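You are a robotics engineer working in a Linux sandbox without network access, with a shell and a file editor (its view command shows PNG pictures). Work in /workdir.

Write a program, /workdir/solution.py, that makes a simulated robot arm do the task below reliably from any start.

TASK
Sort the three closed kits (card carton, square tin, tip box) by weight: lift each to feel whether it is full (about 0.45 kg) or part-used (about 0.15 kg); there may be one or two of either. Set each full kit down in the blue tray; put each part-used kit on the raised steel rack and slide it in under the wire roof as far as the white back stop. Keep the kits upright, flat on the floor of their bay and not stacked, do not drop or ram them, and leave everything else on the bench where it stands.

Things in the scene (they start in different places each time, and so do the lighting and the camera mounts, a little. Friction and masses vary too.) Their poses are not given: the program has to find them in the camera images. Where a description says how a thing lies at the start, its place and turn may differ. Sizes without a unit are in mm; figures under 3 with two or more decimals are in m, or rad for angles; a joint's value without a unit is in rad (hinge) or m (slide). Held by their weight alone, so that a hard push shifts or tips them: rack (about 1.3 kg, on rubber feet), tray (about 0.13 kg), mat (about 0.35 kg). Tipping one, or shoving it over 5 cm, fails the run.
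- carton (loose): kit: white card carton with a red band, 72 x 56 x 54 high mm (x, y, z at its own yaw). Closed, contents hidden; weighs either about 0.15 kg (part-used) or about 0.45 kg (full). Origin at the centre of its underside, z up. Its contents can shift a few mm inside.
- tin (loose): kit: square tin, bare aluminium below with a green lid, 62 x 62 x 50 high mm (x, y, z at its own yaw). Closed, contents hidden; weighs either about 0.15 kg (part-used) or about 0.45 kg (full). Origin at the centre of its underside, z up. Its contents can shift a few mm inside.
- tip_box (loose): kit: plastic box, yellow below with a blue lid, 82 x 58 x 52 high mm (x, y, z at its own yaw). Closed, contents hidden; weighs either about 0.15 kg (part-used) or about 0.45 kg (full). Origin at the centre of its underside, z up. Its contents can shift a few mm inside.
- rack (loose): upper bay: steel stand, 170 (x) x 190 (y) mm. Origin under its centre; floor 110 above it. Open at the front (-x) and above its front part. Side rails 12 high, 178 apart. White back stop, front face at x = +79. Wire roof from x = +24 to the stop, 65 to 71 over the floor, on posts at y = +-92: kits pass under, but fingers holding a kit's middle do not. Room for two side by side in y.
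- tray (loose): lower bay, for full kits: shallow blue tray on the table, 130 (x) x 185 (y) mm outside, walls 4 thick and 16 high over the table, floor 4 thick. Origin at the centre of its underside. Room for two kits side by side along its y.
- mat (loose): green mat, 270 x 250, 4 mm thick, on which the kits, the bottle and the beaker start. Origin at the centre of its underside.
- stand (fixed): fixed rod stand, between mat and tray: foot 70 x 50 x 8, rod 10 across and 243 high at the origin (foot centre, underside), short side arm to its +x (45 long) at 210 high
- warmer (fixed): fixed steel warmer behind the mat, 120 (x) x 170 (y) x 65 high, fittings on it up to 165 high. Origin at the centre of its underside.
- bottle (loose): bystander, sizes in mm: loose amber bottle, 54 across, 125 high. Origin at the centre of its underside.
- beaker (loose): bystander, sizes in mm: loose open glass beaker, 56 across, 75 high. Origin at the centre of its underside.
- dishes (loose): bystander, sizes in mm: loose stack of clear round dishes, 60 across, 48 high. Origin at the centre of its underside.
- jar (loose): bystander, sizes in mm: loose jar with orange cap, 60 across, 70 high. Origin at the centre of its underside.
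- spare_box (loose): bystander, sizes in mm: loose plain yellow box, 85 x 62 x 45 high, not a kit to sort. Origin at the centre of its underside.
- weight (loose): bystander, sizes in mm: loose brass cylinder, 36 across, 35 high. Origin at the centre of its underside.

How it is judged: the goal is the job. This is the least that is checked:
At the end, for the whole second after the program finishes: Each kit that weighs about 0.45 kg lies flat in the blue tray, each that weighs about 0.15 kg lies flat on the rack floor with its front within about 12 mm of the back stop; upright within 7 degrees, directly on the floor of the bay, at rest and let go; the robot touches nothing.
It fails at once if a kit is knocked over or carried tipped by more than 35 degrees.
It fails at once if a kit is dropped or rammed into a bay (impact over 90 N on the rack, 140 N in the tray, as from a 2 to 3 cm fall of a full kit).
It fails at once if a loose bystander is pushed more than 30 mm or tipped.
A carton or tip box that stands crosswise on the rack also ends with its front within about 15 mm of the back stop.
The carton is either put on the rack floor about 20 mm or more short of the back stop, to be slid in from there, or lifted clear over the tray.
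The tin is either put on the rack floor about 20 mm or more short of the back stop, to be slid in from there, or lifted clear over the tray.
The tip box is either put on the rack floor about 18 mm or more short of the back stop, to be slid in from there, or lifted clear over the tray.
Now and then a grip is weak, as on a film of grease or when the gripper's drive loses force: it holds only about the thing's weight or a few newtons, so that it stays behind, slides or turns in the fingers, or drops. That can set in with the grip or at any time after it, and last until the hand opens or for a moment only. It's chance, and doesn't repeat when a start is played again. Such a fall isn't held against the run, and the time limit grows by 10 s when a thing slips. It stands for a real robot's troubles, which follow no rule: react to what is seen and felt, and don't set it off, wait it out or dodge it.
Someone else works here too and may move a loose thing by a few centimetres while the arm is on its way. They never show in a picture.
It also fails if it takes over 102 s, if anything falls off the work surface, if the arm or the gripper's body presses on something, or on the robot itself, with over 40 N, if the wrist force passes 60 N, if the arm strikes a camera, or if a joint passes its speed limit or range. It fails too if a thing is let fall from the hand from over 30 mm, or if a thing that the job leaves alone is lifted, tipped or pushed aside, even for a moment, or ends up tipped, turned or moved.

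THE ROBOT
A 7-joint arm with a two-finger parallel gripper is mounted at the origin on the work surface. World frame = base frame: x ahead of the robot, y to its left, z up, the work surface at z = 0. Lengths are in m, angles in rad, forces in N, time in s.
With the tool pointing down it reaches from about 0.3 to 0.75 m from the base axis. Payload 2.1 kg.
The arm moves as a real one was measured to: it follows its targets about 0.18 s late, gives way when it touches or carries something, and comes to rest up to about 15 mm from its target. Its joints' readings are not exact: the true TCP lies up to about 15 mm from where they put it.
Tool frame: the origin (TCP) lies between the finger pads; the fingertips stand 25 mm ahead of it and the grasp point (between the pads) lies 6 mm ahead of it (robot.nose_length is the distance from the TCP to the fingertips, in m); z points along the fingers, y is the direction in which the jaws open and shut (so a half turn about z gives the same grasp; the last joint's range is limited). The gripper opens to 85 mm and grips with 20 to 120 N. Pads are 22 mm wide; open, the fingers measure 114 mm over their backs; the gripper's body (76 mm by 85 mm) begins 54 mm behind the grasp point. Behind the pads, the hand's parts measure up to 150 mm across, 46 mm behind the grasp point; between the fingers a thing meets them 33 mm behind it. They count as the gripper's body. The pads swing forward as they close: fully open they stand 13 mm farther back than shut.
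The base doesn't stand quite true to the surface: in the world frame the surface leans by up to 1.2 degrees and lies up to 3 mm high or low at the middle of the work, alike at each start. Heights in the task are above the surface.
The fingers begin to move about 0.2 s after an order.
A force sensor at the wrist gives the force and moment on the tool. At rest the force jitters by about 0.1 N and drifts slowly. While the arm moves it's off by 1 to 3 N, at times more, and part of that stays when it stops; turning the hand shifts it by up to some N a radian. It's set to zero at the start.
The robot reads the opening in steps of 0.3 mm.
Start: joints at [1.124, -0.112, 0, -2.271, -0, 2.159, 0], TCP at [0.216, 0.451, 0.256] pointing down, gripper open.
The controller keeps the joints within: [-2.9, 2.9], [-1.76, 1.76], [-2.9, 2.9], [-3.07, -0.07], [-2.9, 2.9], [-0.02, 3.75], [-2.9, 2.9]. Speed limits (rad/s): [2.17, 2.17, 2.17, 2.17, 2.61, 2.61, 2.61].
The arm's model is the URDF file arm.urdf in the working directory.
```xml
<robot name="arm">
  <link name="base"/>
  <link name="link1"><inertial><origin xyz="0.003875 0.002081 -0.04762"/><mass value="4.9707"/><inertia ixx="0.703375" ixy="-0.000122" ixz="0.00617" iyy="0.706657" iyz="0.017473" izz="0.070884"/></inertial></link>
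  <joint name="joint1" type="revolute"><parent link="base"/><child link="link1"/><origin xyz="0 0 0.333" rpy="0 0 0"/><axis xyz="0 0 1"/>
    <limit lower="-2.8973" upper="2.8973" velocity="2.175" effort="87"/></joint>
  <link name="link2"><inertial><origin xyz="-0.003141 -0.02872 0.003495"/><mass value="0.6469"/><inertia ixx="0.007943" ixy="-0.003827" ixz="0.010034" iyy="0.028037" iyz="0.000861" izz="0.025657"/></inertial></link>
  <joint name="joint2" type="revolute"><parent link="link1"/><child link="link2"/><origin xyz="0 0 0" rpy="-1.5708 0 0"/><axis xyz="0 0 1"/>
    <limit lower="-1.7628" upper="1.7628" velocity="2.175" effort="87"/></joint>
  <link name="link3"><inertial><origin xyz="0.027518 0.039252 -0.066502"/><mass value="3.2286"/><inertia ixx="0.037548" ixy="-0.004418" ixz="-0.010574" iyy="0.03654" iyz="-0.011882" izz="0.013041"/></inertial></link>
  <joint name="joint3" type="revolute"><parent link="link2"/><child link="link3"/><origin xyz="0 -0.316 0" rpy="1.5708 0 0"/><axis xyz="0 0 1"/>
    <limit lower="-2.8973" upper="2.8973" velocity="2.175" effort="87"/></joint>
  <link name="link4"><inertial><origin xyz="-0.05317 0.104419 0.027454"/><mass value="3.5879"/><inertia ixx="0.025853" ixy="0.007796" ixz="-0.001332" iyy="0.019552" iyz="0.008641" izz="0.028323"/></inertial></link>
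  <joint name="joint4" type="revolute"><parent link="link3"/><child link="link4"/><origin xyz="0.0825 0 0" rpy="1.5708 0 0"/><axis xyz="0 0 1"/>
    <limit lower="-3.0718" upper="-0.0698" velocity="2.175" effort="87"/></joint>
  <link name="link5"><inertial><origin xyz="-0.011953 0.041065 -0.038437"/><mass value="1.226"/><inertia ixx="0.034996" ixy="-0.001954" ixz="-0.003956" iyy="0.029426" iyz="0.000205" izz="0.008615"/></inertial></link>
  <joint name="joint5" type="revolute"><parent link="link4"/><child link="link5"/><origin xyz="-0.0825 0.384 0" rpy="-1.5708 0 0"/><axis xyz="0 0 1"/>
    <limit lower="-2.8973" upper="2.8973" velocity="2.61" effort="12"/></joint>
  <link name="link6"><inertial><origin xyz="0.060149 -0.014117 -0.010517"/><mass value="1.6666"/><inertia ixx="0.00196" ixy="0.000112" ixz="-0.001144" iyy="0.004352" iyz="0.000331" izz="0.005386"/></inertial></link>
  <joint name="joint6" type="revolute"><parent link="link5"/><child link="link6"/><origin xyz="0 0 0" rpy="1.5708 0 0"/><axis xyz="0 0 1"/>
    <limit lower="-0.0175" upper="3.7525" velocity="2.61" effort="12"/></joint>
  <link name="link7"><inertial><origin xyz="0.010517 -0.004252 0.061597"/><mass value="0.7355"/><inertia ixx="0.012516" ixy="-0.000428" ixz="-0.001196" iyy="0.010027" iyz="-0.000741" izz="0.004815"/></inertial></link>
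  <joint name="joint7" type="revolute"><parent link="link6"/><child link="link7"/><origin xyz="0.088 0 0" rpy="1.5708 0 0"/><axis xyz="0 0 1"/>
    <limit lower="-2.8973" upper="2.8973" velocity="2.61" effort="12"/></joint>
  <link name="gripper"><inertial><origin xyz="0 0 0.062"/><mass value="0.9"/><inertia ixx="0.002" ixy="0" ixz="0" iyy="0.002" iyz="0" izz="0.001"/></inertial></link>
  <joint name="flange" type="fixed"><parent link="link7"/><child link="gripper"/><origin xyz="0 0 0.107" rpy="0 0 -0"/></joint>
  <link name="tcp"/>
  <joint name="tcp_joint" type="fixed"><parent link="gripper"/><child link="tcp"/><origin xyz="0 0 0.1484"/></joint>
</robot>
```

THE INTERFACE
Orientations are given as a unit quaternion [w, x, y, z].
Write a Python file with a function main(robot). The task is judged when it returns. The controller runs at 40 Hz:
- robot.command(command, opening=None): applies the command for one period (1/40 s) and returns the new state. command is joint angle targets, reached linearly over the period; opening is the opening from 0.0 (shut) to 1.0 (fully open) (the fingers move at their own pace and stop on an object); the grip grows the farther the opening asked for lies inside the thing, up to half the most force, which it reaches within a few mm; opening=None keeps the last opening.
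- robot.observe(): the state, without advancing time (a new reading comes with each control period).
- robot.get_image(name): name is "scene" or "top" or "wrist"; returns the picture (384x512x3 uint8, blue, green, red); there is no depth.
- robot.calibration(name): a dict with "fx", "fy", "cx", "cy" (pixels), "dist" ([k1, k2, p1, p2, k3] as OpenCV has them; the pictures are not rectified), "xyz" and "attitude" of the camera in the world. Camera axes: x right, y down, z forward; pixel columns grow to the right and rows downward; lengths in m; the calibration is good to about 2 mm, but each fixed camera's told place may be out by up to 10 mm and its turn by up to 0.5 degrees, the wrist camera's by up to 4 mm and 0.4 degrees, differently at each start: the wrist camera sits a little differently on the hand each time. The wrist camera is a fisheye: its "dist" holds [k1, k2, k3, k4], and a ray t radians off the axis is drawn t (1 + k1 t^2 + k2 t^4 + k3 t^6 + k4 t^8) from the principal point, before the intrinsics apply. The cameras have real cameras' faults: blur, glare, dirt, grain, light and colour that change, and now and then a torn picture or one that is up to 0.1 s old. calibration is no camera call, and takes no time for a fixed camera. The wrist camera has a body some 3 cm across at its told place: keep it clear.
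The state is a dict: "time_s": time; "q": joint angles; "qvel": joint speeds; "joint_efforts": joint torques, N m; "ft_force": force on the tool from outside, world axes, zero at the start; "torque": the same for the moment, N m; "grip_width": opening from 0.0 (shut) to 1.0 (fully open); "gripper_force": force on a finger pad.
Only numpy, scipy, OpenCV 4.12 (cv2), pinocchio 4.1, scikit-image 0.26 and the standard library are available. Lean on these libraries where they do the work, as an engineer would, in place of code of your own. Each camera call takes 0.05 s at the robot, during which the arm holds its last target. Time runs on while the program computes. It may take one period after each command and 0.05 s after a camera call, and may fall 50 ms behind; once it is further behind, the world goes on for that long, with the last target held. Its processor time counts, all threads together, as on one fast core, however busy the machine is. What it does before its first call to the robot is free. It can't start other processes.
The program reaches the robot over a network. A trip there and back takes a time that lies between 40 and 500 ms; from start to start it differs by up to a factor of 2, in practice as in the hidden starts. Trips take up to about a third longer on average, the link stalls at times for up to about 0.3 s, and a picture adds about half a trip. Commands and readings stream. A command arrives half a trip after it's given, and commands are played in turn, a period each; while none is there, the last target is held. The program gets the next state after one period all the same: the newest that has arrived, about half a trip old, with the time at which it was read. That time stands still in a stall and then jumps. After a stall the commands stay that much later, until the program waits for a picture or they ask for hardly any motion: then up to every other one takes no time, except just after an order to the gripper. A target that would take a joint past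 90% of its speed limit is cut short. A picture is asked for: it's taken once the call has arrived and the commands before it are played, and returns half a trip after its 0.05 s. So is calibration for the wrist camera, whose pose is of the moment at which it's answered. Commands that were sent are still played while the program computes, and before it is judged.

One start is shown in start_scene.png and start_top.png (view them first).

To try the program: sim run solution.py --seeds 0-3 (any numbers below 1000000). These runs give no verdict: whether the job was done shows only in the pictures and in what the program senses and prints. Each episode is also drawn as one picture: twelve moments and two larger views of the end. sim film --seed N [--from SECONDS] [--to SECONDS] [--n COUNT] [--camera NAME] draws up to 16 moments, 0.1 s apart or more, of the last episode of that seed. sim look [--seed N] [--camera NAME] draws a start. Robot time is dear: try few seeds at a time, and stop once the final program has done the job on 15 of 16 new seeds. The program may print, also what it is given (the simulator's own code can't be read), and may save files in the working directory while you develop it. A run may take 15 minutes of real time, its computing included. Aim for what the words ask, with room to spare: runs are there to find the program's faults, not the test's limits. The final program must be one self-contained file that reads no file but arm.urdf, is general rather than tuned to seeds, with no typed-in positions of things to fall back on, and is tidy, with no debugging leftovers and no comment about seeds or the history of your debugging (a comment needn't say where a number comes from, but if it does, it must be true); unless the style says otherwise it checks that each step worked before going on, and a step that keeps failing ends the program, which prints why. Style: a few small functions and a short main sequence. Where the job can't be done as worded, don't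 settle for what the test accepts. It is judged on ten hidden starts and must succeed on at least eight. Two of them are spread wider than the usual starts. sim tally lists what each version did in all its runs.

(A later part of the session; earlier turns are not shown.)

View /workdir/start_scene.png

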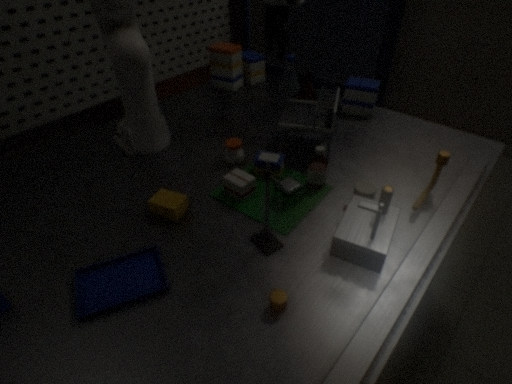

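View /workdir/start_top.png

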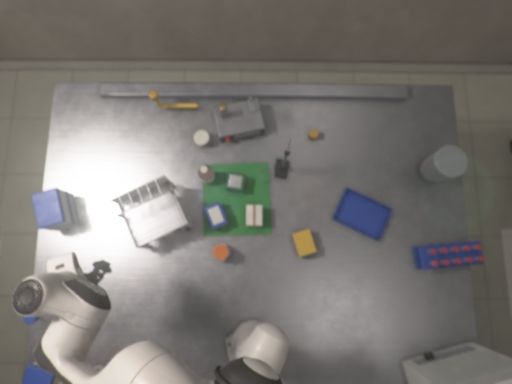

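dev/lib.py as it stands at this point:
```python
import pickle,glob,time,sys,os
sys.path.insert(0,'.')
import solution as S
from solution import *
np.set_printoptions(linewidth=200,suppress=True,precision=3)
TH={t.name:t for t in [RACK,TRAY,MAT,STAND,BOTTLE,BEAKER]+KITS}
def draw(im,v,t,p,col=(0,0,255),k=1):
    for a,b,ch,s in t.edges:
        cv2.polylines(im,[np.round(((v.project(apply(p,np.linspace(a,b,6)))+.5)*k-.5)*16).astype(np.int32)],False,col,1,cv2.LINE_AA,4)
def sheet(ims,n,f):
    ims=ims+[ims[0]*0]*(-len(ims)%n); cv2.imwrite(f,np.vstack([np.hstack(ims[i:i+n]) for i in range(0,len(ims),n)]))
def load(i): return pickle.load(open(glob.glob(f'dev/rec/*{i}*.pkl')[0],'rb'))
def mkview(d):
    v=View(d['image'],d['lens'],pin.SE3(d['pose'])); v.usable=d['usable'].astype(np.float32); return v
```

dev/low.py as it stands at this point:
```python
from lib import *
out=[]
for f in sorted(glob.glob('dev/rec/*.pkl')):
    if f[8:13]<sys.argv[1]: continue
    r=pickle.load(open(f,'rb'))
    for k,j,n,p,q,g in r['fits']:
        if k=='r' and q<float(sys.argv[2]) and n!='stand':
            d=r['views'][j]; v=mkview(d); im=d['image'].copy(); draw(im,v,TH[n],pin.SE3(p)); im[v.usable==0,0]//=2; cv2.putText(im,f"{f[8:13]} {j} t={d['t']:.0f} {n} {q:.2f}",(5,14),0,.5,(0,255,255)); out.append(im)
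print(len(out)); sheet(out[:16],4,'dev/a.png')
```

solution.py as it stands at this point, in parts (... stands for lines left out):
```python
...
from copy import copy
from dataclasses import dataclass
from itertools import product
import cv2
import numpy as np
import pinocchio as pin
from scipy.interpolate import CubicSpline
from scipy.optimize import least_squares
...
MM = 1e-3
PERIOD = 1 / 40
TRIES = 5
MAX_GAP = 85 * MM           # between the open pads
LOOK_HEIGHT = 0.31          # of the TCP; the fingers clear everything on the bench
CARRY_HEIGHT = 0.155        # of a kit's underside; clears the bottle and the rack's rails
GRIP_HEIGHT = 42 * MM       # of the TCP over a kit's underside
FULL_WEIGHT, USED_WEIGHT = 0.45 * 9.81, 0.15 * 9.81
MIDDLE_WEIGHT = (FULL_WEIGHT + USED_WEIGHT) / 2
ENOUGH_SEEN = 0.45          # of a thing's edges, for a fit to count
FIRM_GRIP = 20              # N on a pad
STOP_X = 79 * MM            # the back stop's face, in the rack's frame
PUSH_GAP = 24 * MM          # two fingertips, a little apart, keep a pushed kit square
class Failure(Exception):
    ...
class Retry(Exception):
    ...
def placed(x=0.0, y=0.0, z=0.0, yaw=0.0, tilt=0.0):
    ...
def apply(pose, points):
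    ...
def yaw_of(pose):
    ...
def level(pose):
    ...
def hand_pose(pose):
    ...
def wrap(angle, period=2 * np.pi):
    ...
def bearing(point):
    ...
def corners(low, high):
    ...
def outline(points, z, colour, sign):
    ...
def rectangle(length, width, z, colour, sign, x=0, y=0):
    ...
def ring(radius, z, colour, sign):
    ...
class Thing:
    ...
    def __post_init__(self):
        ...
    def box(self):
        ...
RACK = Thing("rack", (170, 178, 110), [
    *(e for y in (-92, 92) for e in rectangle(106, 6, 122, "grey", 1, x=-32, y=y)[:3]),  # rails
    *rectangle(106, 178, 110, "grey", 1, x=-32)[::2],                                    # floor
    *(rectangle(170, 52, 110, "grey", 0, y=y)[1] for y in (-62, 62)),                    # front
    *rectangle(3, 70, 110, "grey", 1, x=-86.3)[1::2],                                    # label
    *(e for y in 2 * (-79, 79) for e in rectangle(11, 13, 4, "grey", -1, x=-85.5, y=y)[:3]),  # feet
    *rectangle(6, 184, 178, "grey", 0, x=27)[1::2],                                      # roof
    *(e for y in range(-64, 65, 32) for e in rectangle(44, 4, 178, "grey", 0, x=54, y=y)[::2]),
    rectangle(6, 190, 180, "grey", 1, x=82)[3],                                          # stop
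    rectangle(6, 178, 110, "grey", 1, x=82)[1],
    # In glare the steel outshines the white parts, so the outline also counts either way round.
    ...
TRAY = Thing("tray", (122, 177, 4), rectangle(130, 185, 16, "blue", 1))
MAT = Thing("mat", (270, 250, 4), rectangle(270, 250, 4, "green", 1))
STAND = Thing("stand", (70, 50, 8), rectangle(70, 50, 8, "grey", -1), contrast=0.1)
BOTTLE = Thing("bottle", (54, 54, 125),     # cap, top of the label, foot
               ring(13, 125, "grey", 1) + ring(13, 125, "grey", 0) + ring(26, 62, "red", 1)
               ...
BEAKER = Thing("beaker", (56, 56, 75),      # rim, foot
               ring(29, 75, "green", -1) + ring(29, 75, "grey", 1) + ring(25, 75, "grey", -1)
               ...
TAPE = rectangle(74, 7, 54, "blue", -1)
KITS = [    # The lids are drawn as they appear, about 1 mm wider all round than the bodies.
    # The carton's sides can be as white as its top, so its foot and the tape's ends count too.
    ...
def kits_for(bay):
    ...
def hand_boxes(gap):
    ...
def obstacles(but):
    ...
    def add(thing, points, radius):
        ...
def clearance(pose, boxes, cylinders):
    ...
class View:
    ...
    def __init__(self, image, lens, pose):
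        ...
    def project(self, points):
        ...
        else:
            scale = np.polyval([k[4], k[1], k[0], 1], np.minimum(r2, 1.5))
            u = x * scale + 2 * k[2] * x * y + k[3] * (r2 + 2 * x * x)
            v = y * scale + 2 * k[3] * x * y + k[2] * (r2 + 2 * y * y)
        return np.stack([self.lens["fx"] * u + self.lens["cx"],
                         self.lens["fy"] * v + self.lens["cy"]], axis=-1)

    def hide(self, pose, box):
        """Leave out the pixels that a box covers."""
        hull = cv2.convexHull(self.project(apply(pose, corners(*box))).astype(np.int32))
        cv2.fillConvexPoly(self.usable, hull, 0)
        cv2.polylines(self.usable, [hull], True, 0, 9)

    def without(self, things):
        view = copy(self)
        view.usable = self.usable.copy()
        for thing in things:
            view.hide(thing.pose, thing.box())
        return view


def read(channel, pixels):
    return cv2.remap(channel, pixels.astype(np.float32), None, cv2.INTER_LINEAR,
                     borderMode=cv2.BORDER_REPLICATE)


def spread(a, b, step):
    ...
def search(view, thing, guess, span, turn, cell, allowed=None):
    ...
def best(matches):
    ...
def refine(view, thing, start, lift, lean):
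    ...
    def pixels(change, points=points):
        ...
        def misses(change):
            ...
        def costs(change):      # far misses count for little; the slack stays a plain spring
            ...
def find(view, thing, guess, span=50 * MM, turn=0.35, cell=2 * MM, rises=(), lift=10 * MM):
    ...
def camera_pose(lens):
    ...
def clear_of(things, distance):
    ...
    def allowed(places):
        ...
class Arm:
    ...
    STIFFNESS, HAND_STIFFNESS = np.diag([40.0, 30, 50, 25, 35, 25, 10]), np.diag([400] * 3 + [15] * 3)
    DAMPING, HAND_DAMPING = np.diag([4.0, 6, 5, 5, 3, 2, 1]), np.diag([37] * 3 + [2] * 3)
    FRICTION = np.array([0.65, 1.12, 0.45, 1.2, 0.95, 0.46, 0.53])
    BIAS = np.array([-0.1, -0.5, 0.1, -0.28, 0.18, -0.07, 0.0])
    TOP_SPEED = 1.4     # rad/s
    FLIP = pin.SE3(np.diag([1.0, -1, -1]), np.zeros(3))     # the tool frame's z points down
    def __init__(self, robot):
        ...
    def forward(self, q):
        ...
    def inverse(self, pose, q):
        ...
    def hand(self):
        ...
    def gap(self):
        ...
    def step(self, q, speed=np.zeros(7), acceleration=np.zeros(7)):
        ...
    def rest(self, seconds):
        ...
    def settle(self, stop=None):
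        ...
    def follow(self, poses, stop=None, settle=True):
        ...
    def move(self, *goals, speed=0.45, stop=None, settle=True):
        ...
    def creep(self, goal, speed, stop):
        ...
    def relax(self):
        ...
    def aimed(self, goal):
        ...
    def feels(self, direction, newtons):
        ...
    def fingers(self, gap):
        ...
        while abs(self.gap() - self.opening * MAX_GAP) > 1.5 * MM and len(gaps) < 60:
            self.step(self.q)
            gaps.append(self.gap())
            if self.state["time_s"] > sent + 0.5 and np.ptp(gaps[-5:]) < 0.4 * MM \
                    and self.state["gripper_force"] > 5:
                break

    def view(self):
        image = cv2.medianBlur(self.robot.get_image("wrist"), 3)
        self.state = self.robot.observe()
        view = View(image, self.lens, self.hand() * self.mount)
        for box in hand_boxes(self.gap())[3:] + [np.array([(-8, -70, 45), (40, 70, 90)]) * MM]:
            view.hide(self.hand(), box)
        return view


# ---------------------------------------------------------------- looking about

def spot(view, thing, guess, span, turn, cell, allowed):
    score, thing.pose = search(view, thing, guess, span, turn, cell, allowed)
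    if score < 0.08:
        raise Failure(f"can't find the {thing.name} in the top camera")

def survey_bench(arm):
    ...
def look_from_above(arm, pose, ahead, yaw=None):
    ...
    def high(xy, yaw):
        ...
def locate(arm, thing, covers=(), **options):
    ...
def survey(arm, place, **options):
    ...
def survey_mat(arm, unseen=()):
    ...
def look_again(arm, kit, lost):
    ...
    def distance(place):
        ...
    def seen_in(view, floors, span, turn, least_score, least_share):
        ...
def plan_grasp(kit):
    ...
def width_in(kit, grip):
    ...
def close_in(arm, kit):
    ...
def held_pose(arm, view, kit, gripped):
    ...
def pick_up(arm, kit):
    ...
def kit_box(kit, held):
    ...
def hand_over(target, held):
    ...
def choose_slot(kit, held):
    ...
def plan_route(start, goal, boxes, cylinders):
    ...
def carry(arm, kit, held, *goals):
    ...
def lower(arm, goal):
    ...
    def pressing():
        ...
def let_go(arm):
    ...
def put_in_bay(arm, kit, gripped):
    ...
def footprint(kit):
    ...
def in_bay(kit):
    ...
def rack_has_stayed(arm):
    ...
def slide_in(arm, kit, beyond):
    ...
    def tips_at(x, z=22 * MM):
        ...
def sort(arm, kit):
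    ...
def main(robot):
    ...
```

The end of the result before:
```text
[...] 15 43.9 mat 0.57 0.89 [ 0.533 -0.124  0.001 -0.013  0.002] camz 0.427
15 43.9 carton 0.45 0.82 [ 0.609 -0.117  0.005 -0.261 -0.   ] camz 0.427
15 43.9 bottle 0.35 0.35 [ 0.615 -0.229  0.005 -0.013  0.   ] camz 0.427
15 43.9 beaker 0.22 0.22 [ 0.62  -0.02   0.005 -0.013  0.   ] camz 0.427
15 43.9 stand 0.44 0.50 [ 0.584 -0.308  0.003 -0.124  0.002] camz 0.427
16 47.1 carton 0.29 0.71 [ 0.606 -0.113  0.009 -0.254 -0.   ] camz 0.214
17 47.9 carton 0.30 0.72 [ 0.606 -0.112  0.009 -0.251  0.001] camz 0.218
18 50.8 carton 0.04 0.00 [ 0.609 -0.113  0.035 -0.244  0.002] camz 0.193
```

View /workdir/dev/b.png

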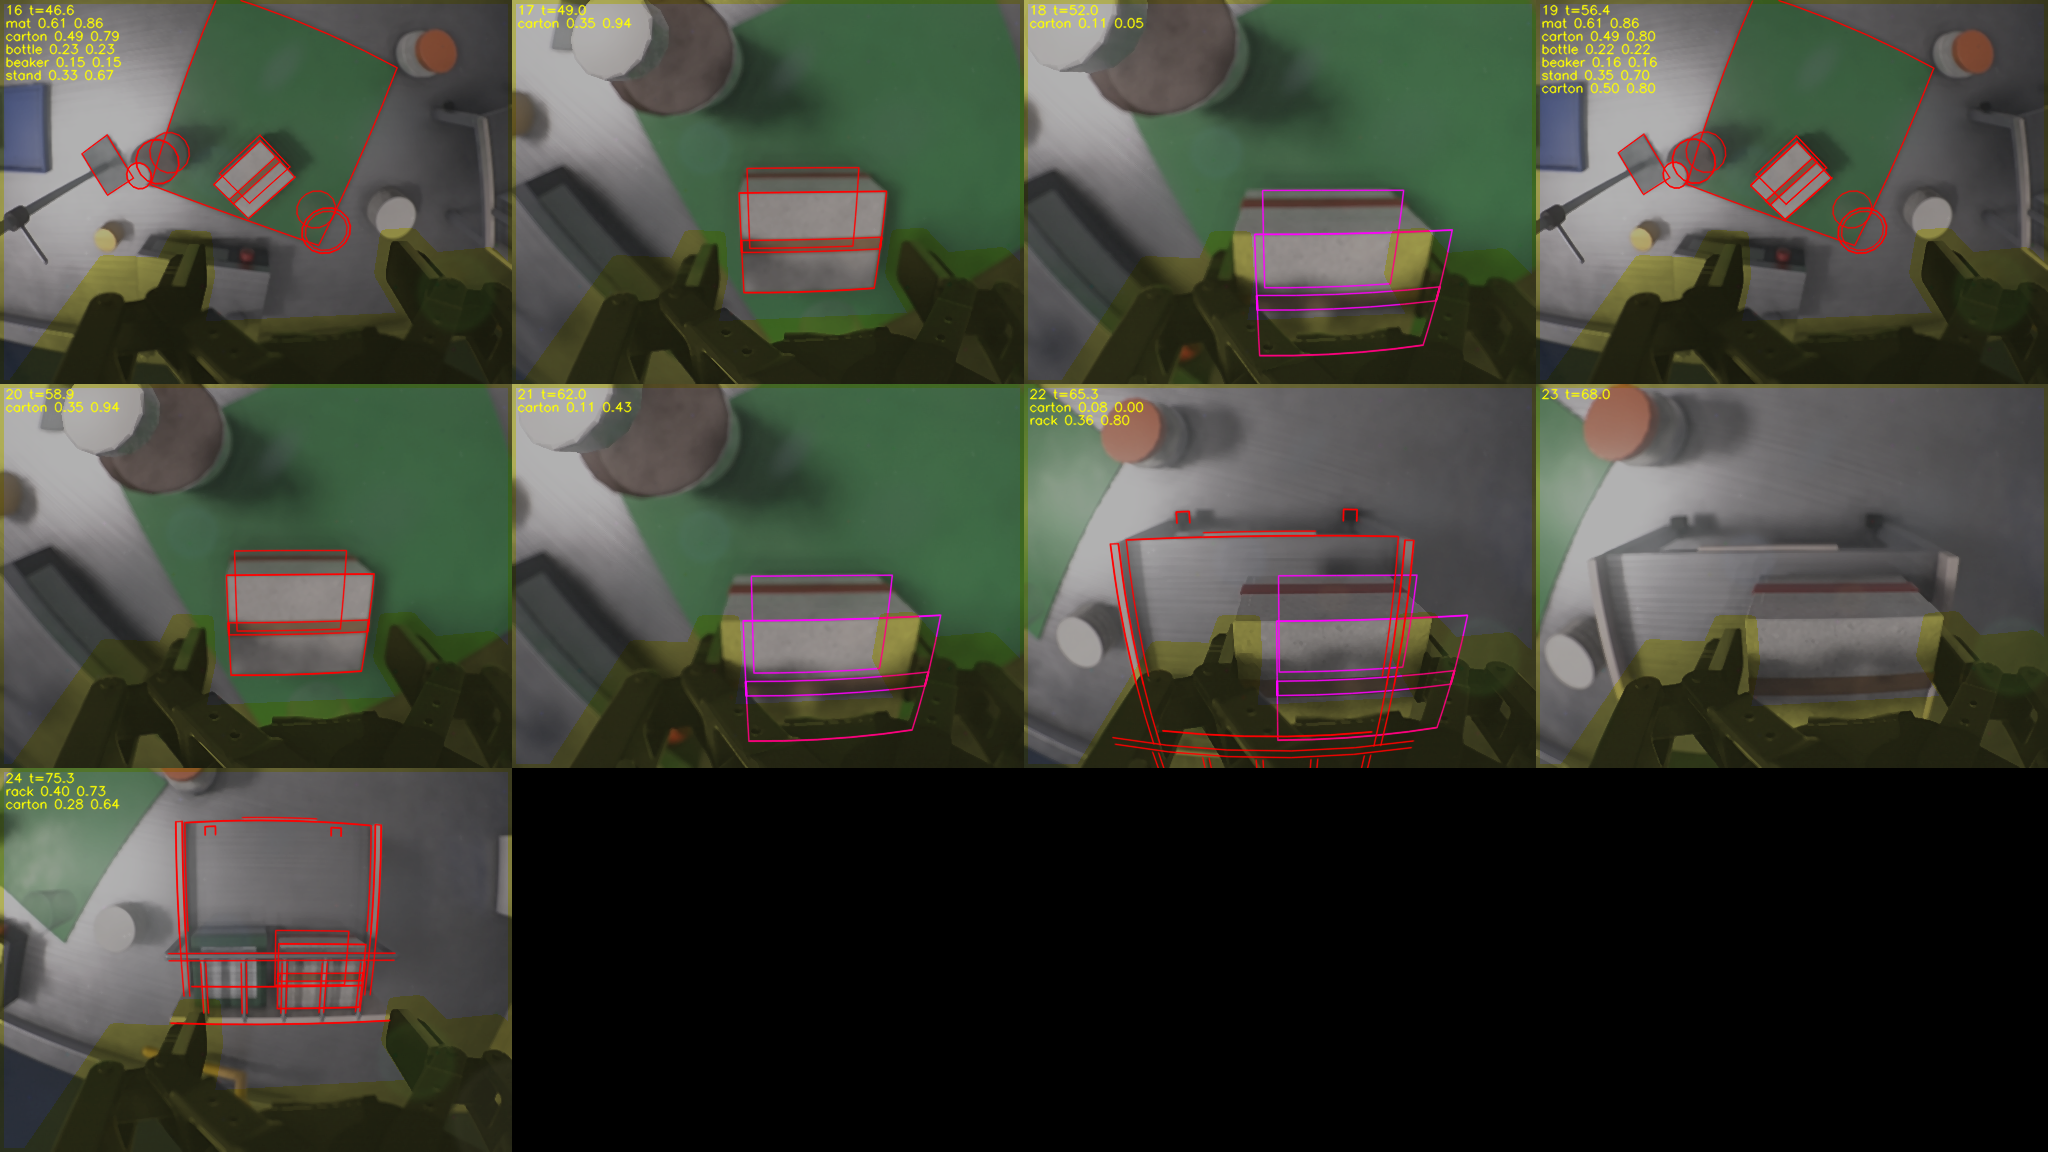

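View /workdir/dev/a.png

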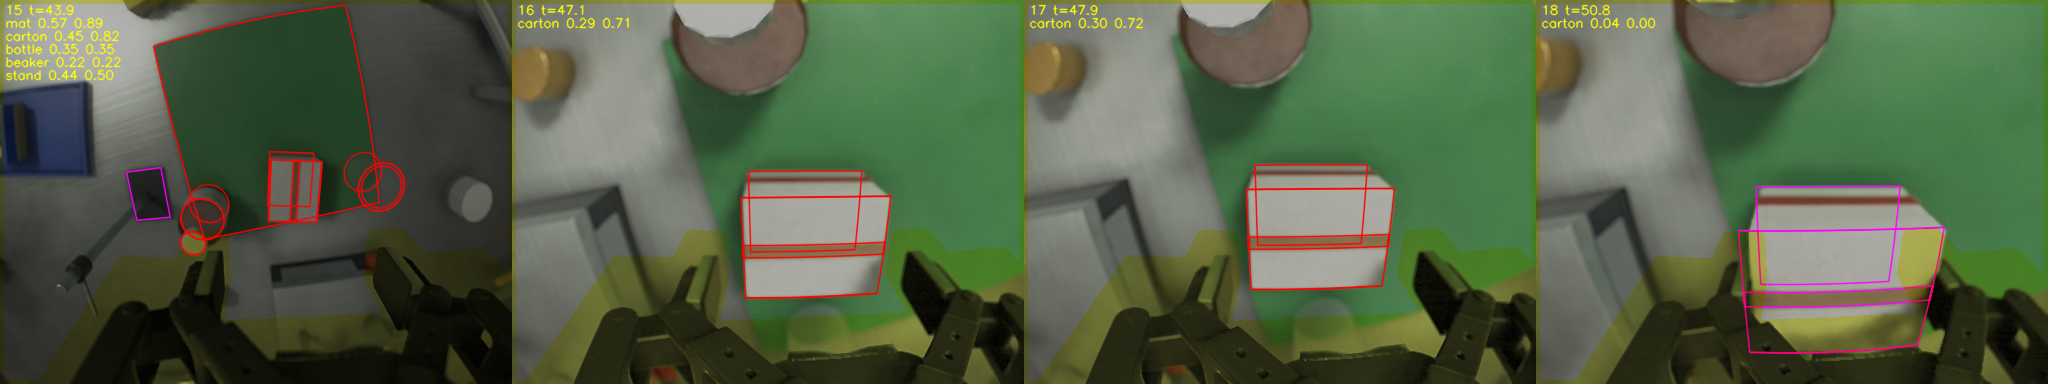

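```bash
cd /workdir && cp solution.py dev/sol_v9.py && python - <<'E'
exec(open('dev/ed.py').read())
between("    def view(self):","# ---------------------------------------------------------------- looking about",'''    def views(self, *heights):
        """One wrist picture as several views, each less the hand's parts from a height upwards."""
        image = cv2.medianBlur(self.robot.get_image("wrist"), 3)
        self.state = self.robot.observe()
        whole = View(image, self.lens, self.hand() * self.mount)
        parts = np.array(hand_boxes(self.gap())[3:] + [np.array([(-8, -70, 45), (40, 70, 90)]) * MM])
        return [whole.hiding((self.hand(), part) for part in np.maximum(parts, (-1, -1, height)))
                for height in heights]


''')
between("    def hide(self, pose, box):","def read(channel",'''    def hiding(self, boxes):
        """A copy that leaves out the pixels covered by some (pose, box) pairs."""
        view = copy(self)
        view.usable = self.usable.copy()
        for pose, box in boxes:
            hull = cv2.convexHull(self.project(apply(pose, corners(*box))).astype(np.int32))
            cv2.fillConvexPoly(view.usable, hull, 0)
            cv2.polylines(view.usable, [hull], True, 0, 9)
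        return view

    def without(self, things):
        return self.hiding((thing.pose, thing.box()) for thing in things)


''')
open('dev/cand.py','w').write(s)
E
cat > dev/t10.py <<'E'
from lib import *
import collections
class FA:
    def hand(s): return s.h
m=pin.buildModelFromUrdf('arm.urdf'); dd=m.createData()
def fk(q): pin.framesForwardKinematics(m,dd,np.array(q)); return dd.oMf[m.getFrameId('tcp')]*Arm.FLIP
def cases():
  for f in sorted(glob.glob('dev/rec/*.pkl')):
    r=pickle.load(open(f,'rb')); T=np.array([s['time_s'] for _,s in r['log']])
    for i,d in enumerate(r['views']):
        for n in ('carton','tin','tip box'):
            ss=[x for x in r['fits'] if x[1]==i and x[2]==n and x[0]=='s']
            if len(ss)==18:
                st=r['log'][min(np.searchsorted(T,d['t'],'right'),len(T)-1)][1]
                yield f[8:13],i,d,TH[n],fk(st['q']),st['grip_width']*.085,pin.SE3(ss[0][5])
def mask(d,h,gap,z):
    v=View(d['image'],d['lens'],pin.SE3(d['pose']))
    for b in hand_boxes(gap)[3:]+[np.array([(-8,-70,45),(40,70,90)])*MM]: v.hide(h,np.maximum(b,(-1,-1,z)))
    return v
if __name__=='__main__':
  _r=S.refine; sh=[]
  def rf(*a): o=_r(*a); sh.append(o); return o
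  S.refine=rf; out=[]
  for f,i,d,k,h,gap,g in cases():
    a=FA(); a.h=h; gr=h.actInv(g); line=f'{f} {i:2d} {k.name:7s} gap {gap*1e3:.0f}'
    for z in (-1,.01):
        v=mask(d,h,gap,z); held_pose(a,v,k,gr); p,s=sh[-1]; e=h.actInv(p)
        line+=f' | {s:.2f} {np.round((e.translation-gr.translation)*1e3,1)} tilt {np.degrees(np.arccos(e.rotation[2,2])):.1f}'
    print(line)
    if gap>.068:
        im=d['image'].copy(); draw(im,v,k,p); im[v.usable==0,0]//=2; out.append(im)
  sheet(out[::2][:8],4,'dev/a.png')
E
python dev/t10.py
```

```text
20469  5 carton  gap 55 | 0.74 [-0.8  1.2 -1.8] tilt 1.0 | 0.74 [-0.9  1.  -1.5] tilt 1.0
20469  6 carton  gap 55 | 0.76 [0.7 0.4 0.7] tilt 0.2 | 0.76 [0.7 0.3 0.8] tilt 0.2
20469  7 carton  gap 55 | 0.76 [0.6 0.3 0.6] tilt 0.1 | 0.76 [0.5 0.2 0.8] tilt 0.1
20469 11 tip box gap 57 | 0.96 [ 1.6 -0.1 -1.7] tilt 1.6 | 0.96 [ 1.6 -0.2 -1.4] tilt 1.8
20469 12 tip box gap 57 | 1.00 [ 0.8  0.6 -7.5] tilt 1.0 | 1.00 [ 0.8  0.6 -7.3] tilt 1.1
20469 17 tin     gap 61 | 0.93 [ 0.2  0.2 -2. ] tilt 0.2 | 0.96 [ 0.9  0.7 -2.2] tilt 1.0
20469 18 tin     gap 61 | 0.94 [ 1.1  0.9 -6.9] tilt 0.5 | 0.96 [ 1.6  1.1 -7.3] tilt 0.8
20469 19 tin     gap 61 | 0.91 [ 0.6  0.4 -6.2] tilt 0.2 | 0.95 [ 0.7  0.5 -6.2] tilt 0.3
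20469  4 tin     gap 61 | 0.81 [ 1.6  2.3 -2.4] tilt 0.2 | 0.92 [ 1.1  2.3 -1.6] tilt 0.3
20469  5 tin     gap 61 | 0.86 [-0.1 -0.2  0.5] tilt 0.5 | 0.92 [ 0.6  0.2 -0.1] tilt 0.4
20469 10 carton  gap 55 | 0.93 [ 0.5  0.  -2.2] tilt 0.7 | 0.89 [ 0.6 -0.1 -2.5] tilt 0.8
20469 11 carton  gap 55 | 0.83 [0.5 0.2 0.1] tilt 0.4 | 0.81 [ 0.5  0.3 -0.1] tilt 0.5
20469 17 tip box gap 57 | 0.93 [ 2.4 -0.1 -0.3] tilt 1.7 | 0.93 [ 2.3 -0.2  0.5] tilt 1.9
20469 18 tip box gap 57 | 0.94 [ 0.5  0.7 -1.2] tilt 0.8 | 0.97 [ 0.5  0.7 -1.1] tilt 0.8
20469 19 tip box gap 57 | 0.82 [ 0.9  0.7 -0.4] tilt 1.6 | 0.82 [0.7 0.5 0.3] tilt 1.7
20469  5 tin     gap 61 | 1.00 [ 2.1  2.2 -5. ] tilt 0.4 | 0.98 [ 1.2  2.2 -2.9] tilt 0.4
20469  6 tin     gap 61 | 1.00 [-0.3  0.6  1.3] tilt 0.3 | 1.00 [0.  0.5 1. ] tilt 0.4
20469  7 tin     gap 61 | 1.00 [-1.1  0.3  2.1] tilt 0.4 | 1.00 [-0.7  0.3  1.5] tilt 0.4
20469 11 carton  gap 55 | 0.69 [ 0.1  0.4 -2.5] tilt 0.3 | 0.67 [ 0.1  0.1 -2.5] tilt 0.5
20469 12 carton  gap 55 | 0.67 [0.6 0.1 0.4] tilt 0.5 | 0.67 [0.6 0.1 0.4] tilt 0.5
20469 13 carton  gap 55 | 0.65 [0.1 0.2 0.3] tilt 0.1 | 0.65 [ 0.1 -0.   0.2] tilt 0.2
20469 17 tip box gap 57 | 0.68 [ 1.3  0.3 -2.1] tilt 2.1 | 0.79 [ 1.3  0.1 -1.6] tilt 2.3
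20469 18 tip box gap 57 | 0.68 [ 2.5  0.9 -2.8] tilt 1.0 | 0.91 [ 2.3  0.7 -2.2] tilt 1.1
20473  4 carton  gap 55 | 0.65 [-0.6  2.8 -4.1] tilt 1.2 | 0.65 [-0.7  2.7 -4. ] tilt 1.2
20473  5 carton  gap 55 | 0.82 [ 1.9 -0.1 -1. ] tilt 0.5 | 0.94 [ 1.9  0.1 -1. ] tilt 0.5
20473 11 tin     gap 61 | 0.94 [-1.4 -0.8 -3.5] tilt 0.6 | 0.94 [-0.6 -0.7 -4.4] tilt 0.6
20473 12 tin     gap 61 | 1.00 [ 1.1 -0.1 -1.6] tilt 0.8 | 1.00 [ 1.5  0.1 -2. ] tilt 0.7
20473 18 tip box gap 57 | 0.88 [ 2.4 -0.2 -1.2] tilt 1.8 | 0.88 [ 2.3 -0.2 -0.6] tilt 1.9
20473 19 tip box gap 57 | 0.83 [ 0.4  0.8 -1. ] tilt 0.6 | 0.88 [ 0.4  0.8 -1.2] tilt 0.6
20473 20 tip box gap 57 | 0.96 [1.3 0.5 0. ] tilt 1.9 | 0.88 [1.2 0.7 0.9] tilt 2.1
20506  5 tip box gap 57 | 0.81 [ 1.9 -0.  -2.7] tilt 0.8 | 0.76 [ 1.7 -0.1 -1.3] tilt 1.2
20506  6 tip box gap 57 | 0.85 [6.1 0.8 0.4] tilt 0.5 | 0.85 [6.1 0.6 0.7] tilt 0.3
20567  4 tin     gap 61 | 0.87 [ 0.9 -0.4 -2.4] tilt 0.1 | 0.76 [ 1.5 -0.4 -3.2] tilt 0.4
20567  5 tin     gap 61 | 0.97 [ 0.5  0.3 -0.5] tilt 0.0 | 0.82 [ 1.2  0.4 -1.3] tilt 0.4
20567  6 tin     gap 61 | 0.93 [-0.2  0.1  0.2] tilt 0.1 | 0.78 [ 0.6  0.2 -0.8] tilt 0.4
20567 10 carton  gap 55 | 0.89 [ 0.5 -0.2 -2. ] tilt 0.6 | 0.91 [ 0.5 -0.3 -2. ] tilt 0.6
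20567 11 carton  gap 55 | 0.64 [0.6 0.3 0.1] tilt 0.2 | 0.72 [0.6 0.3 0.1] tilt 0.1
20567 12 carton  gap 55 | 0.94 [0.4 0.4 0.3] tilt 0.0 | 0.94 [0.5 0.3 0.1] tilt 0.1
20567 16 tip box gap 57 | 0.97 [ 1.8 -0.2 -0.6] tilt 2.0 | 0.97 [ 1.9 -0.3 -0.5] tilt 2.1
20567 17 tip box gap 57 | 1.00 [ 1.   0.8 -0.8] tilt 1.0 | 1.00 [ 1.   0.7 -0.8] tilt 1.0
20567 18 tip box gap 57 | 0.97 [ 1.   0.4 -0.3] tilt 1.2 | 1.00 [ 1.   0.4 -0.5] tilt 1.1
21171  5 carton  gap 55 | 0.69 [ 0.5  0.5 -0.2] tilt 0.8 | 0.69 [ 0.8  0.  -1.4] tilt 0.7
21171  6 carton  gap 55 | 0.43 [ 0.2 -0.2  2. ] tilt 0.4 | 0.48 [ 1.  -0.4 -1.3] tilt 0.3
21171 12 tip box gap 57 | 0.84 [ 1.7 -0.8 -2.9] tilt 0.7 | 0.75 [ 1.7 -0.6 -1.4] tilt 1.2
21171 13 tip box gap 57 | 0.96 [6.  0.5 0.2] tilt 0.3 | 0.96 [6.  0.3 0.7] tilt 0.2
21171 18 tin     gap 61 | 1.00 [-0.8 -0.1 -1.3] tilt 0.1 | 0.79 [ 0.3  0.1 -2.5] tilt 0.6
21171 19 tin     gap 61 | 0.97 [ 1.   0.7 -2. ] tilt 0.3 | 0.77 [ 2.2  1.1 -3.1] tilt 1.0
21171 20 tin     gap 61 | 1.00 [-0.2  0.   0.1] tilt 0.2 | 0.81 [ 1.3  0.3 -1.5] tilt 0.7
21182  5 tip box gap 57 | 0.91 [ 1.7  2.1 -0.9] tilt 1.0 | 0.94 [1.5 2.2 0.6] tilt 1.3
21182  6 tip box gap 57 | 0.96 [0.1 0.4 0.4] tilt 0.7 | 1.00 [0.1 0.3 0.5] tilt 0.7
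21182  7 tip box gap 57 | 0.96 [0.1 0.4 0.4] tilt 0.7 | 1.00 [0.1 0.2 0.5] tilt 0.8
21182 12 tin     gap 61 | 0.92 [ 1.6  0.4 -1.6] tilt 0.3 | 0.94 [ 1.2  0.2 -1.2] tilt 0.6
21182 13 tin     gap 61 | 1.00 [ 0.7  0.5 -1.1] tilt 0.2 | 1.00 [ 0.9  0.5 -1.3] tilt 0.3
21182 14 tin     gap 61 | 0.93 [ 0.4  0.3 -0.8] tilt 0.3 | 0.92 [ 0.3  0.2 -0.8] tilt 0.4
21182 18 carton  gap 55 | 0.87 [ 2.3  0.3 -7.9] tilt 2.1 | 0.87 [ 2.3  0.4 -7.8] tilt 2.1
21182 19 carton  gap 55 | 0.85 [ 1.   0.  -0.4] tilt 3.0 | 0.85 [ 1.   0.1 -0.2] tilt 3.0
21184  5 tip box gap 57 | 0.79 [ 2.4  1.8 -1.8] tilt 1.0 | 0.79 [2.3 2.  0. ] tilt 1.6
21184  6 tip box gap 57 | 1.00 [0.5 0.4 1. ] tilt 0.8 | 1.00 [0.5 0.3 0.9] tilt 0.7
21184 11 carton  gap 55 | 0.67 [ 0.8  0.3 -2.3] tilt 0.6 | 0.65 [ 0.8  0.4 -2.4] tilt 0.6
21184 12 carton  gap 55 | 0.55 [0.2 0.4 0.7] tilt 0.1 | 0.61 [ 0.4  0.3 -0. ] tilt 0.1
21184 17 tin     gap 61 | 0.87 [-0.8 -0.  -1.4] tilt 0.5 | 0.92 [-0.3  0.2 -1.6] tilt 0.8
21184 18 tin     gap 61 | 1.00 [ 0.9  0.6 -1.8] tilt 0.2 | 1.00 [ 2.   0.9 -2.7] tilt 0.8
21184 19 tin     gap 61 | 1.00 [-0.   0.2 -0.4] tilt 0.1 | 1.00 [ 1.1  0.4 -1.6] tilt 0.7
21214  5 tin     gap 61 | 1.00 [ 0.5 -1.4 -2.3] tilt 0.2 | 1.00 [ 1.2 -1.4 -3.1] tilt 0.4
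21214  6 tin     gap 61 | 1.00 [ 1.1  0.2 -1.5] tilt 0.4 | 1.00 [ 2.   0.2 -2.5] tilt 0.5
21214 11 carton  gap 55 | 0.94 [ 0.5  0.3 -1.8] tilt 0.6 | 0.94 [ 0.5  0.1 -1.6] tilt 0.7
21214 12 carton  gap 55 | 0.62 [ 0.6  0.4 -0.8] tilt 0.5 | 0.69 [ 0.6  0.1 -0.7] tilt 0.5
21214 13 carton  gap 55 | 0.70 [-0.   0.1 -0.3] tilt 0.8 | 0.70 [-0.   0.1 -0.3] tilt 0.8
21214 17 tip box gap 57 | 0.47 [ 4.1  0.4 -1.4] tilt 2.1 | 0.65 [3.8 0.2 0.4] tilt 2.7
21214 21 tip box gap 57 | 0.47 [ 4.2  0.4 -1.3] tilt 2.2 | 0.65 [3.9 0.3 0.3] tilt 2.7
21214 22 tip box gap 57 | 0.57 [ 2.4  0.7 -2.5] tilt 7.8 | 0.76 [ 3.1  0.9 -3.1] tilt 7.5
21214 23 tip box gap 57 | 0.57 [ 2.1  0.3 -2. ] tilt 7.7 | 0.71 [ 3.   0.6 -2.8] tilt 7.4
21396  5 tip box gap 57 | 1.00 [ 1.5  0.8 -0.3] tilt 1.6 | 0.99 [1.6 1.1 0.1] tilt 1.5
21396  6 tip box gap 57 | 0.83 [-0.2  1.5  3.1] tilt 0.8 | 0.88 [ 0.2  0.7 -0.3] tilt 0.7
21396  7 tip box gap 57 | 0.72 [0.5 0.9 0. ] tilt 0.5 | 0.72 [0.4 0.8 0.3] tilt 0.5
21396 12 tin     gap 61 | 1.00 [ 1.2  0.8 -2.5] tilt 0.1 | 1.00 [ 1.6  0.9 -2.9] tilt 0.3
21396 13 tin     gap 61 | 1.00 [ 0.9  0.4 -1.5] tilt 0.5 | 1.00 [ 1.3  0.3 -1.5] tilt 0.6
21396 19 carton  gap 55 | 0.45 [-0.8 -0.4  3.6] tilt 0.5 | 0.45 [-0.7 -0.4  3.4] tilt 0.5
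21396 20 carton  gap 55 | 0.35 [0.7 0.4 1.2] tilt 1.5 | 0.35 [0.8 0.5 1. ] tilt 1.5
21397  4 carton  gap 55 | 0.98 [ 1.6  3.4 -1.1] tilt 0.9 | 0.96 [ 1.5  3.1 -1. ] tilt 0.9
21397  5 carton  gap 55 | 0.51 [ 1.4 -0.4  0.6] tilt 0.6 | 0.54 [ 1.9 -0.  -0.7] tilt 0.7
21397  6 carton  gap 55 | 0.58 [ 0.9 -0.8  2.8] tilt 0.9 | 0.59 [ 1.4 -0.3  0.4] tilt 0.7
21397 11 tin     gap 61 | 1.00 [ 0.1 -0.3 -2.2] tilt 0.1 | 1.00 [ 1.  -0.2 -3.1] tilt 0.5
21397 12 tin     gap 61 | 0.96 [ 2.1  0.7 -2.4] tilt 0.3 | 0.82 [ 2.6  1.  -2.8] tilt 0.6
21397 18 tip box gap 57 | 1.00 [ 1.5 -0.5 -0.7] tilt 1.2 | 1.00 [ 1.4 -0.3 -0.3] tilt 1.3
21397 19 tip box gap 57 | 0.88 [-0.   1.2 -0.8] tilt 0.6 | 0.91 [ 0.   1.1 -1.1] tilt 0.5
21397 20 tip box gap 57 | 0.88 [ 0.6  1.  -0.4] tilt 1.4 | 0.88 [0.5 1.  0.1] tilt 1.5
21399  5 tip box gap 57 | 0.99 [ 2.4  0.3 -0.4] tilt 1.8 | 0.99 [ 2.4  0.4 -0.1] tilt 2.0
21399  6 tip box gap 57 | 0.97 [ 0.5 -0.3 -0.1] tilt 1.1 | 1.00 [ 0.6 -0.4 -0.3] tilt 1.2
21399 11 carton  gap 55 | 0.87 [-0.2  0.6 -3. ] tilt 0.8 | 0.87 [-0.2  0.6 -3.1] tilt 0.8
21399 12 carton  gap 55 | 0.64 [ 1.4 -0.1  0.7] tilt 0.9 | 0.73 [ 1.4 -0.   0.3] tilt 0.7
21399 17 tin     gap 61 | 0.78 [-0.2 -0.7 -2.3] tilt 0.2 | 0.87 [ 0.3 -0.6 -2.9] tilt 0.4
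21399 18 tin     gap 61 | 1.00 [ 0.   0.2 -0.4] tilt 0.3 | 1.00 [ 0.1  0.2 -0.5] tilt 0.3
21399 19 tin     gap 61 | 0.87 [-0.8  0.   0.7] tilt 0.1 | 0.92 [-0.5  0.   0.5] tilt 0.3
21432  5 carton  gap 55 | 0.65 [-0.3 -2.3 -3.1] tilt 0.4 | 0.65 [-0.3 -2.2 -3.3] tilt 0.5
21432  6 carton  gap 55 | 0.50 [1.  0.4 0.7] tilt 0.6 | 0.52 [1.  0.2 0.4] tilt 0.5
21432  7 carton  gap 55 | 0.65 [0.3 0.1 0.9] tilt 0.2 | 0.65 [ 0.5  0.2 -0.2] tilt 0.0
21432 11 tip box gap 57 | 0.88 [ 1.  -0.6 -1.6] tilt 1.4 | 0.88 [ 1.  -0.6 -1.2] tilt 1.6
21432 12 tip box gap 57 | 1.00 [ 6.  -1.   1.1] tilt 1.6 | 1.00 [ 6.1 -0.9  1. ] tilt 1.6
21432 17 tin     gap 61 | 0.62 [-0.1 -0.4 -2.7] tilt 0.4 | 0.77 [ 0.4 -0.1 -3.2] tilt 0.4
21432 18 tin     gap 60 | 1.00 [ 0.7  0.4 -7. ] tilt 0.1 | 1.00 [ 1.6  0.5 -7.4] tilt 0.8
22119  5 carton  gap 55 | 0.76 [-0.7  1.1 -1.6] tilt 0.8 | 0.76 [-0.7  1.1 -1.6] tilt 0.8
22244  4 tin     gap 61 | 0.85 [ 1.5  2.3 -2.5] tilt 0.2 | 0.92 [ 1.   2.2 -1.8] tilt 0.3
22244  8 tin     gap 61 | 0.86 [ 1.3  0.1 -1.2] tilt 0.1 | 0.92 [ 1.2  0.2 -1. ] tilt 0.1
22244  9 tin     gap 61 | 0.82 [-0.3 -0.4  0.6] tilt 0.3 | 0.90 [0.3 0.  0. ] tilt 0.4
22244 14 carton  gap 55 | 0.90 [ 0.1 -0.1 -2.1] tilt 0.6 | 0.90 [ 0.3  0.  -2.7] tilt 0.7
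22244 15 carton  gap 55 | 0.69 [ 0.9 -0.1 -0.6] tilt 0.2 | 0.83 [ 0.9  0.1 -0.7] tilt 0.2
22244 21 tip box gap 57 | 0.95 [ 1.7 -0.3 -1.4] tilt 1.7 | 0.96 [ 1.6 -0.3 -0.6] tilt 1.9
22244 22 tip box gap 57 | 0.91 [-0.2  0.1 -1.2] tilt 0.9 | 0.93 [-0.2 -0.  -1.1] tilt 0.9
22244 23 tip box gap 57 | 0.83 [ 0.1  0.2 -0.5] tilt 1.5 | 0.88 [ 0.   0.2 -0.1] tilt 1.6
24172  5 tip box gap 57 | 0.74 [ 2.4  4.2 -4. ] tilt 0.8 | 0.74 [ 2.3  3.9 -2.7] tilt 1.3
24172  6 tip box gap 57 | 0.87 [-0.3  1.4 -0.8] tilt 0.5 | 0.85 [-0.4  1.  -0.2] tilt 0.1
24172  7 tip box gap 57 | 0.91 [-0.4  1.3 -0.7] tilt 0.4 | 0.93 [-0.4  0.9 -0. ] tilt 0.1
24172 13 tin     gap 61 | 0.75 [ 0.4  0.6 -1.9] tilt 0.1 | 0.70 [ 1.4  0.8 -3.3] tilt 0.4
24172 14 tin     gap 61 | 0.93 [ 0.5  0.4 -1.4] tilt 0.1 | 0.94 [ 1.1  0.6 -1.9] tilt 0.4
24172 15 tin     gap 61 | 0.93 [-0.6  0.2  0.5] tilt 0.3 | 0.90 [ 0.4  0.4 -0.5] tilt 0.7
24172 19 carton  gap 55 | 0.63 [-0.3  0.5 -1.4] tilt 1.0 | 0.63 [-0.2  0.3 -1.9] tilt 1.1
24172 20 carton  gap 55 | 0.85 [ 1.3  0.2 -0.3] tilt 0.4 | 0.85 [ 1.3  0.2 -0.5] tilt 0.4
24172 21 carton  gap 55 | 0.83 [ 0.4 -0.1  0.9] tilt 0.3 | 0.89 [ 0.7 -0.  -0.6] tilt 0.2
24237  5 tip box gap 57 | 0.95 [ 1.4  0.3 -0.8] tilt 1.2 | 0.97 [ 1.4  0.2 -0.8] tilt 1.3
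24237  6 tip box gap 57 | 0.83 [-0.2  0.3 -0.7] tilt 0.5 | 0.90 [-0.1  0.2 -1.2] tilt 0.5
24237  7 tip box gap 57 | 0.84 [-0.1  0.3 -1. ] tilt 0.7 | 0.86 [-0.1  0.4 -1. ] tilt 0.7
24237 11 tin     gap 61 | 0.53 [ 0.4 -0.1 -1.5] tilt 0.1 | 0.72 [ 1.   0.1 -2.3] tilt 0.4
24237 12 tin     gap 61 | 0.86 [-0.1  0.4 -1. ] tilt 0.1 | 0.92 [ 0.6  0.8 -1.5] tilt 0.7
24237 13 tin     gap 61 | 0.82 [-0.1  0.4 -1. ] tilt 0.1 | 0.90 [ 0.6  0.7 -1.4] tilt 0.6
24237 18 carton  gap 71 | 0.05 [1.2 7.7 0.3] tilt 0.5 | 0.28 [ 1.3 -0.7 -0.1] tilt 0.9
24237 21 carton  gap 71 | 0.43 [1.8 8.3 0.4] tilt 0.3 | 0.28 [ 2.  -0.2 -0.2] tilt 0.5
24237 22 carton  gap 71 | 0.00 [ 0.1  7.5 -0.7] tilt 0.2 | 0.32 [ 0.5 -7.7 -2.2] tilt 0.5
24299  5 tip box gap 57 | 0.97 [ 1.6 -0.8 -0.8] tilt 1.6 | 0.97 [ 1.6 -0.6 -0.2] tilt 1.8
24299  6 tip box gap 57 | 0.93 [-0.3  0.4 -1. ] tilt 0.7 | 0.93 [-0.2  0.3 -1. ] tilt 0.9
24299  7 tip box gap 57 | 0.93 [ 0.3  0.3 -0.8] tilt 1.5 | 0.93 [ 0.3  0.2 -0.1] tilt 1.7
24299 11 tin     gap 61 | 1.00 [ 0.6  0.7 -1.8] tilt 0.1 | 1.00 [ 1.2  0.8 -2.5] tilt 0.3
24299 12 tin     gap 61 | 1.00 [ 0.6  0.1 -0.9] tilt 0.2 | 1.00 [ 1.8  0.2 -1.8] tilt 0.7
24299 13 tin     gap 61 | 1.00 [-0.3 -0.2  0.4] tilt 0.1 | 1.00 [ 0.6 -0.1 -0.3] tilt 0.5
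24299 18 carton  gap 71 | 0.00 [-0.8 -2.4  0.9] tilt 0.4 | 0.19 [-0.5 -0.1  0.1] tilt 0.7
24299 22 carton  gap 71 | 0.00 [ 0.3 -2.3  0.7] tilt 0.3 | 0.14 [ 0.4 -1.3  0. ] tilt 0.9
24299 26 carton  gap 71 | 0.00 [ 0.5 -2.6  0.4] tilt 0.4 | 0.23 [ 0.9 -0.6 -0.5] tilt 0.6
24299 31 carton  gap 71 | 0.00 [ 0.8 -2.2  0.7] tilt 0.2 | 0.14 [ 1.1 -1.   0.1] tilt 0.6
24299 36 carton  gap 71 | 0.00 [ 0.2 -2.2  0.6] tilt 0.6 | 0.19 [ 0.7 -0.8 -0.3] tilt 0.8
24322  4 tin     gap 61 | 1.00 [ 1.2  1.5 -3.1] tilt 0.2 | 1.00 [ 1.6  1.6 -3.5] tilt 0.3
24322  5 tin     gap 61 | 1.00 [ 0.1 -0.1 -0.1] tilt 0.4 | 1.00 [ 0.5 -0.  -0.3] tilt 0.4
24322 11 tip box gap 57 | 1.00 [ 2.  -0.7 -1. ] tilt 2.1 | 1.00 [ 2.  -0.8 -0.5] tilt 2.2
24322 12 tip box gap 57 | 0.89 [-0.3  0.4 -3.6] tilt 1.5 | 0.91 [-0.3  0.3 -3.7] tilt 1.4
24322 13 tip box gap 57 | 0.98 [ 0.   0.3 -2.7] tilt 2.1 | 0.97 [ 0.   0.2 -2.5] tilt 2.2
24322 18 carton  gap 70 | 0.00 [-1.  -1.9  0.6] tilt 0.3 | 0.19 [-0.9  0.4  0.2] tilt 0.8
24322 22 carton  gap 70 | 0.00 [-0.5 -2.   0.8] tilt 0.3 | 0.14 [-0.3 -0.9  0.2] tilt 0.8
24322 26 carton  gap 70 | 0.00 [-0.5 -1.9  0.7] tilt 0.4 | 0.14 [-0.3 -0.9  0. ] tilt 0.8
24322 30 carton  gap 70 | 0.00 [-0.5 -1.7  0.6] tilt 0.6 | 0.14 [-0.3 -0.9  0. ] tilt 1.0
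24322 34 carton  gap 70 | 0.00 [-0.6 -2.3  0.9] tilt 0.3 | 0.14 [-0.4 -1.1  0.3] tilt 0.6
```

View /workdir/dev/a.png

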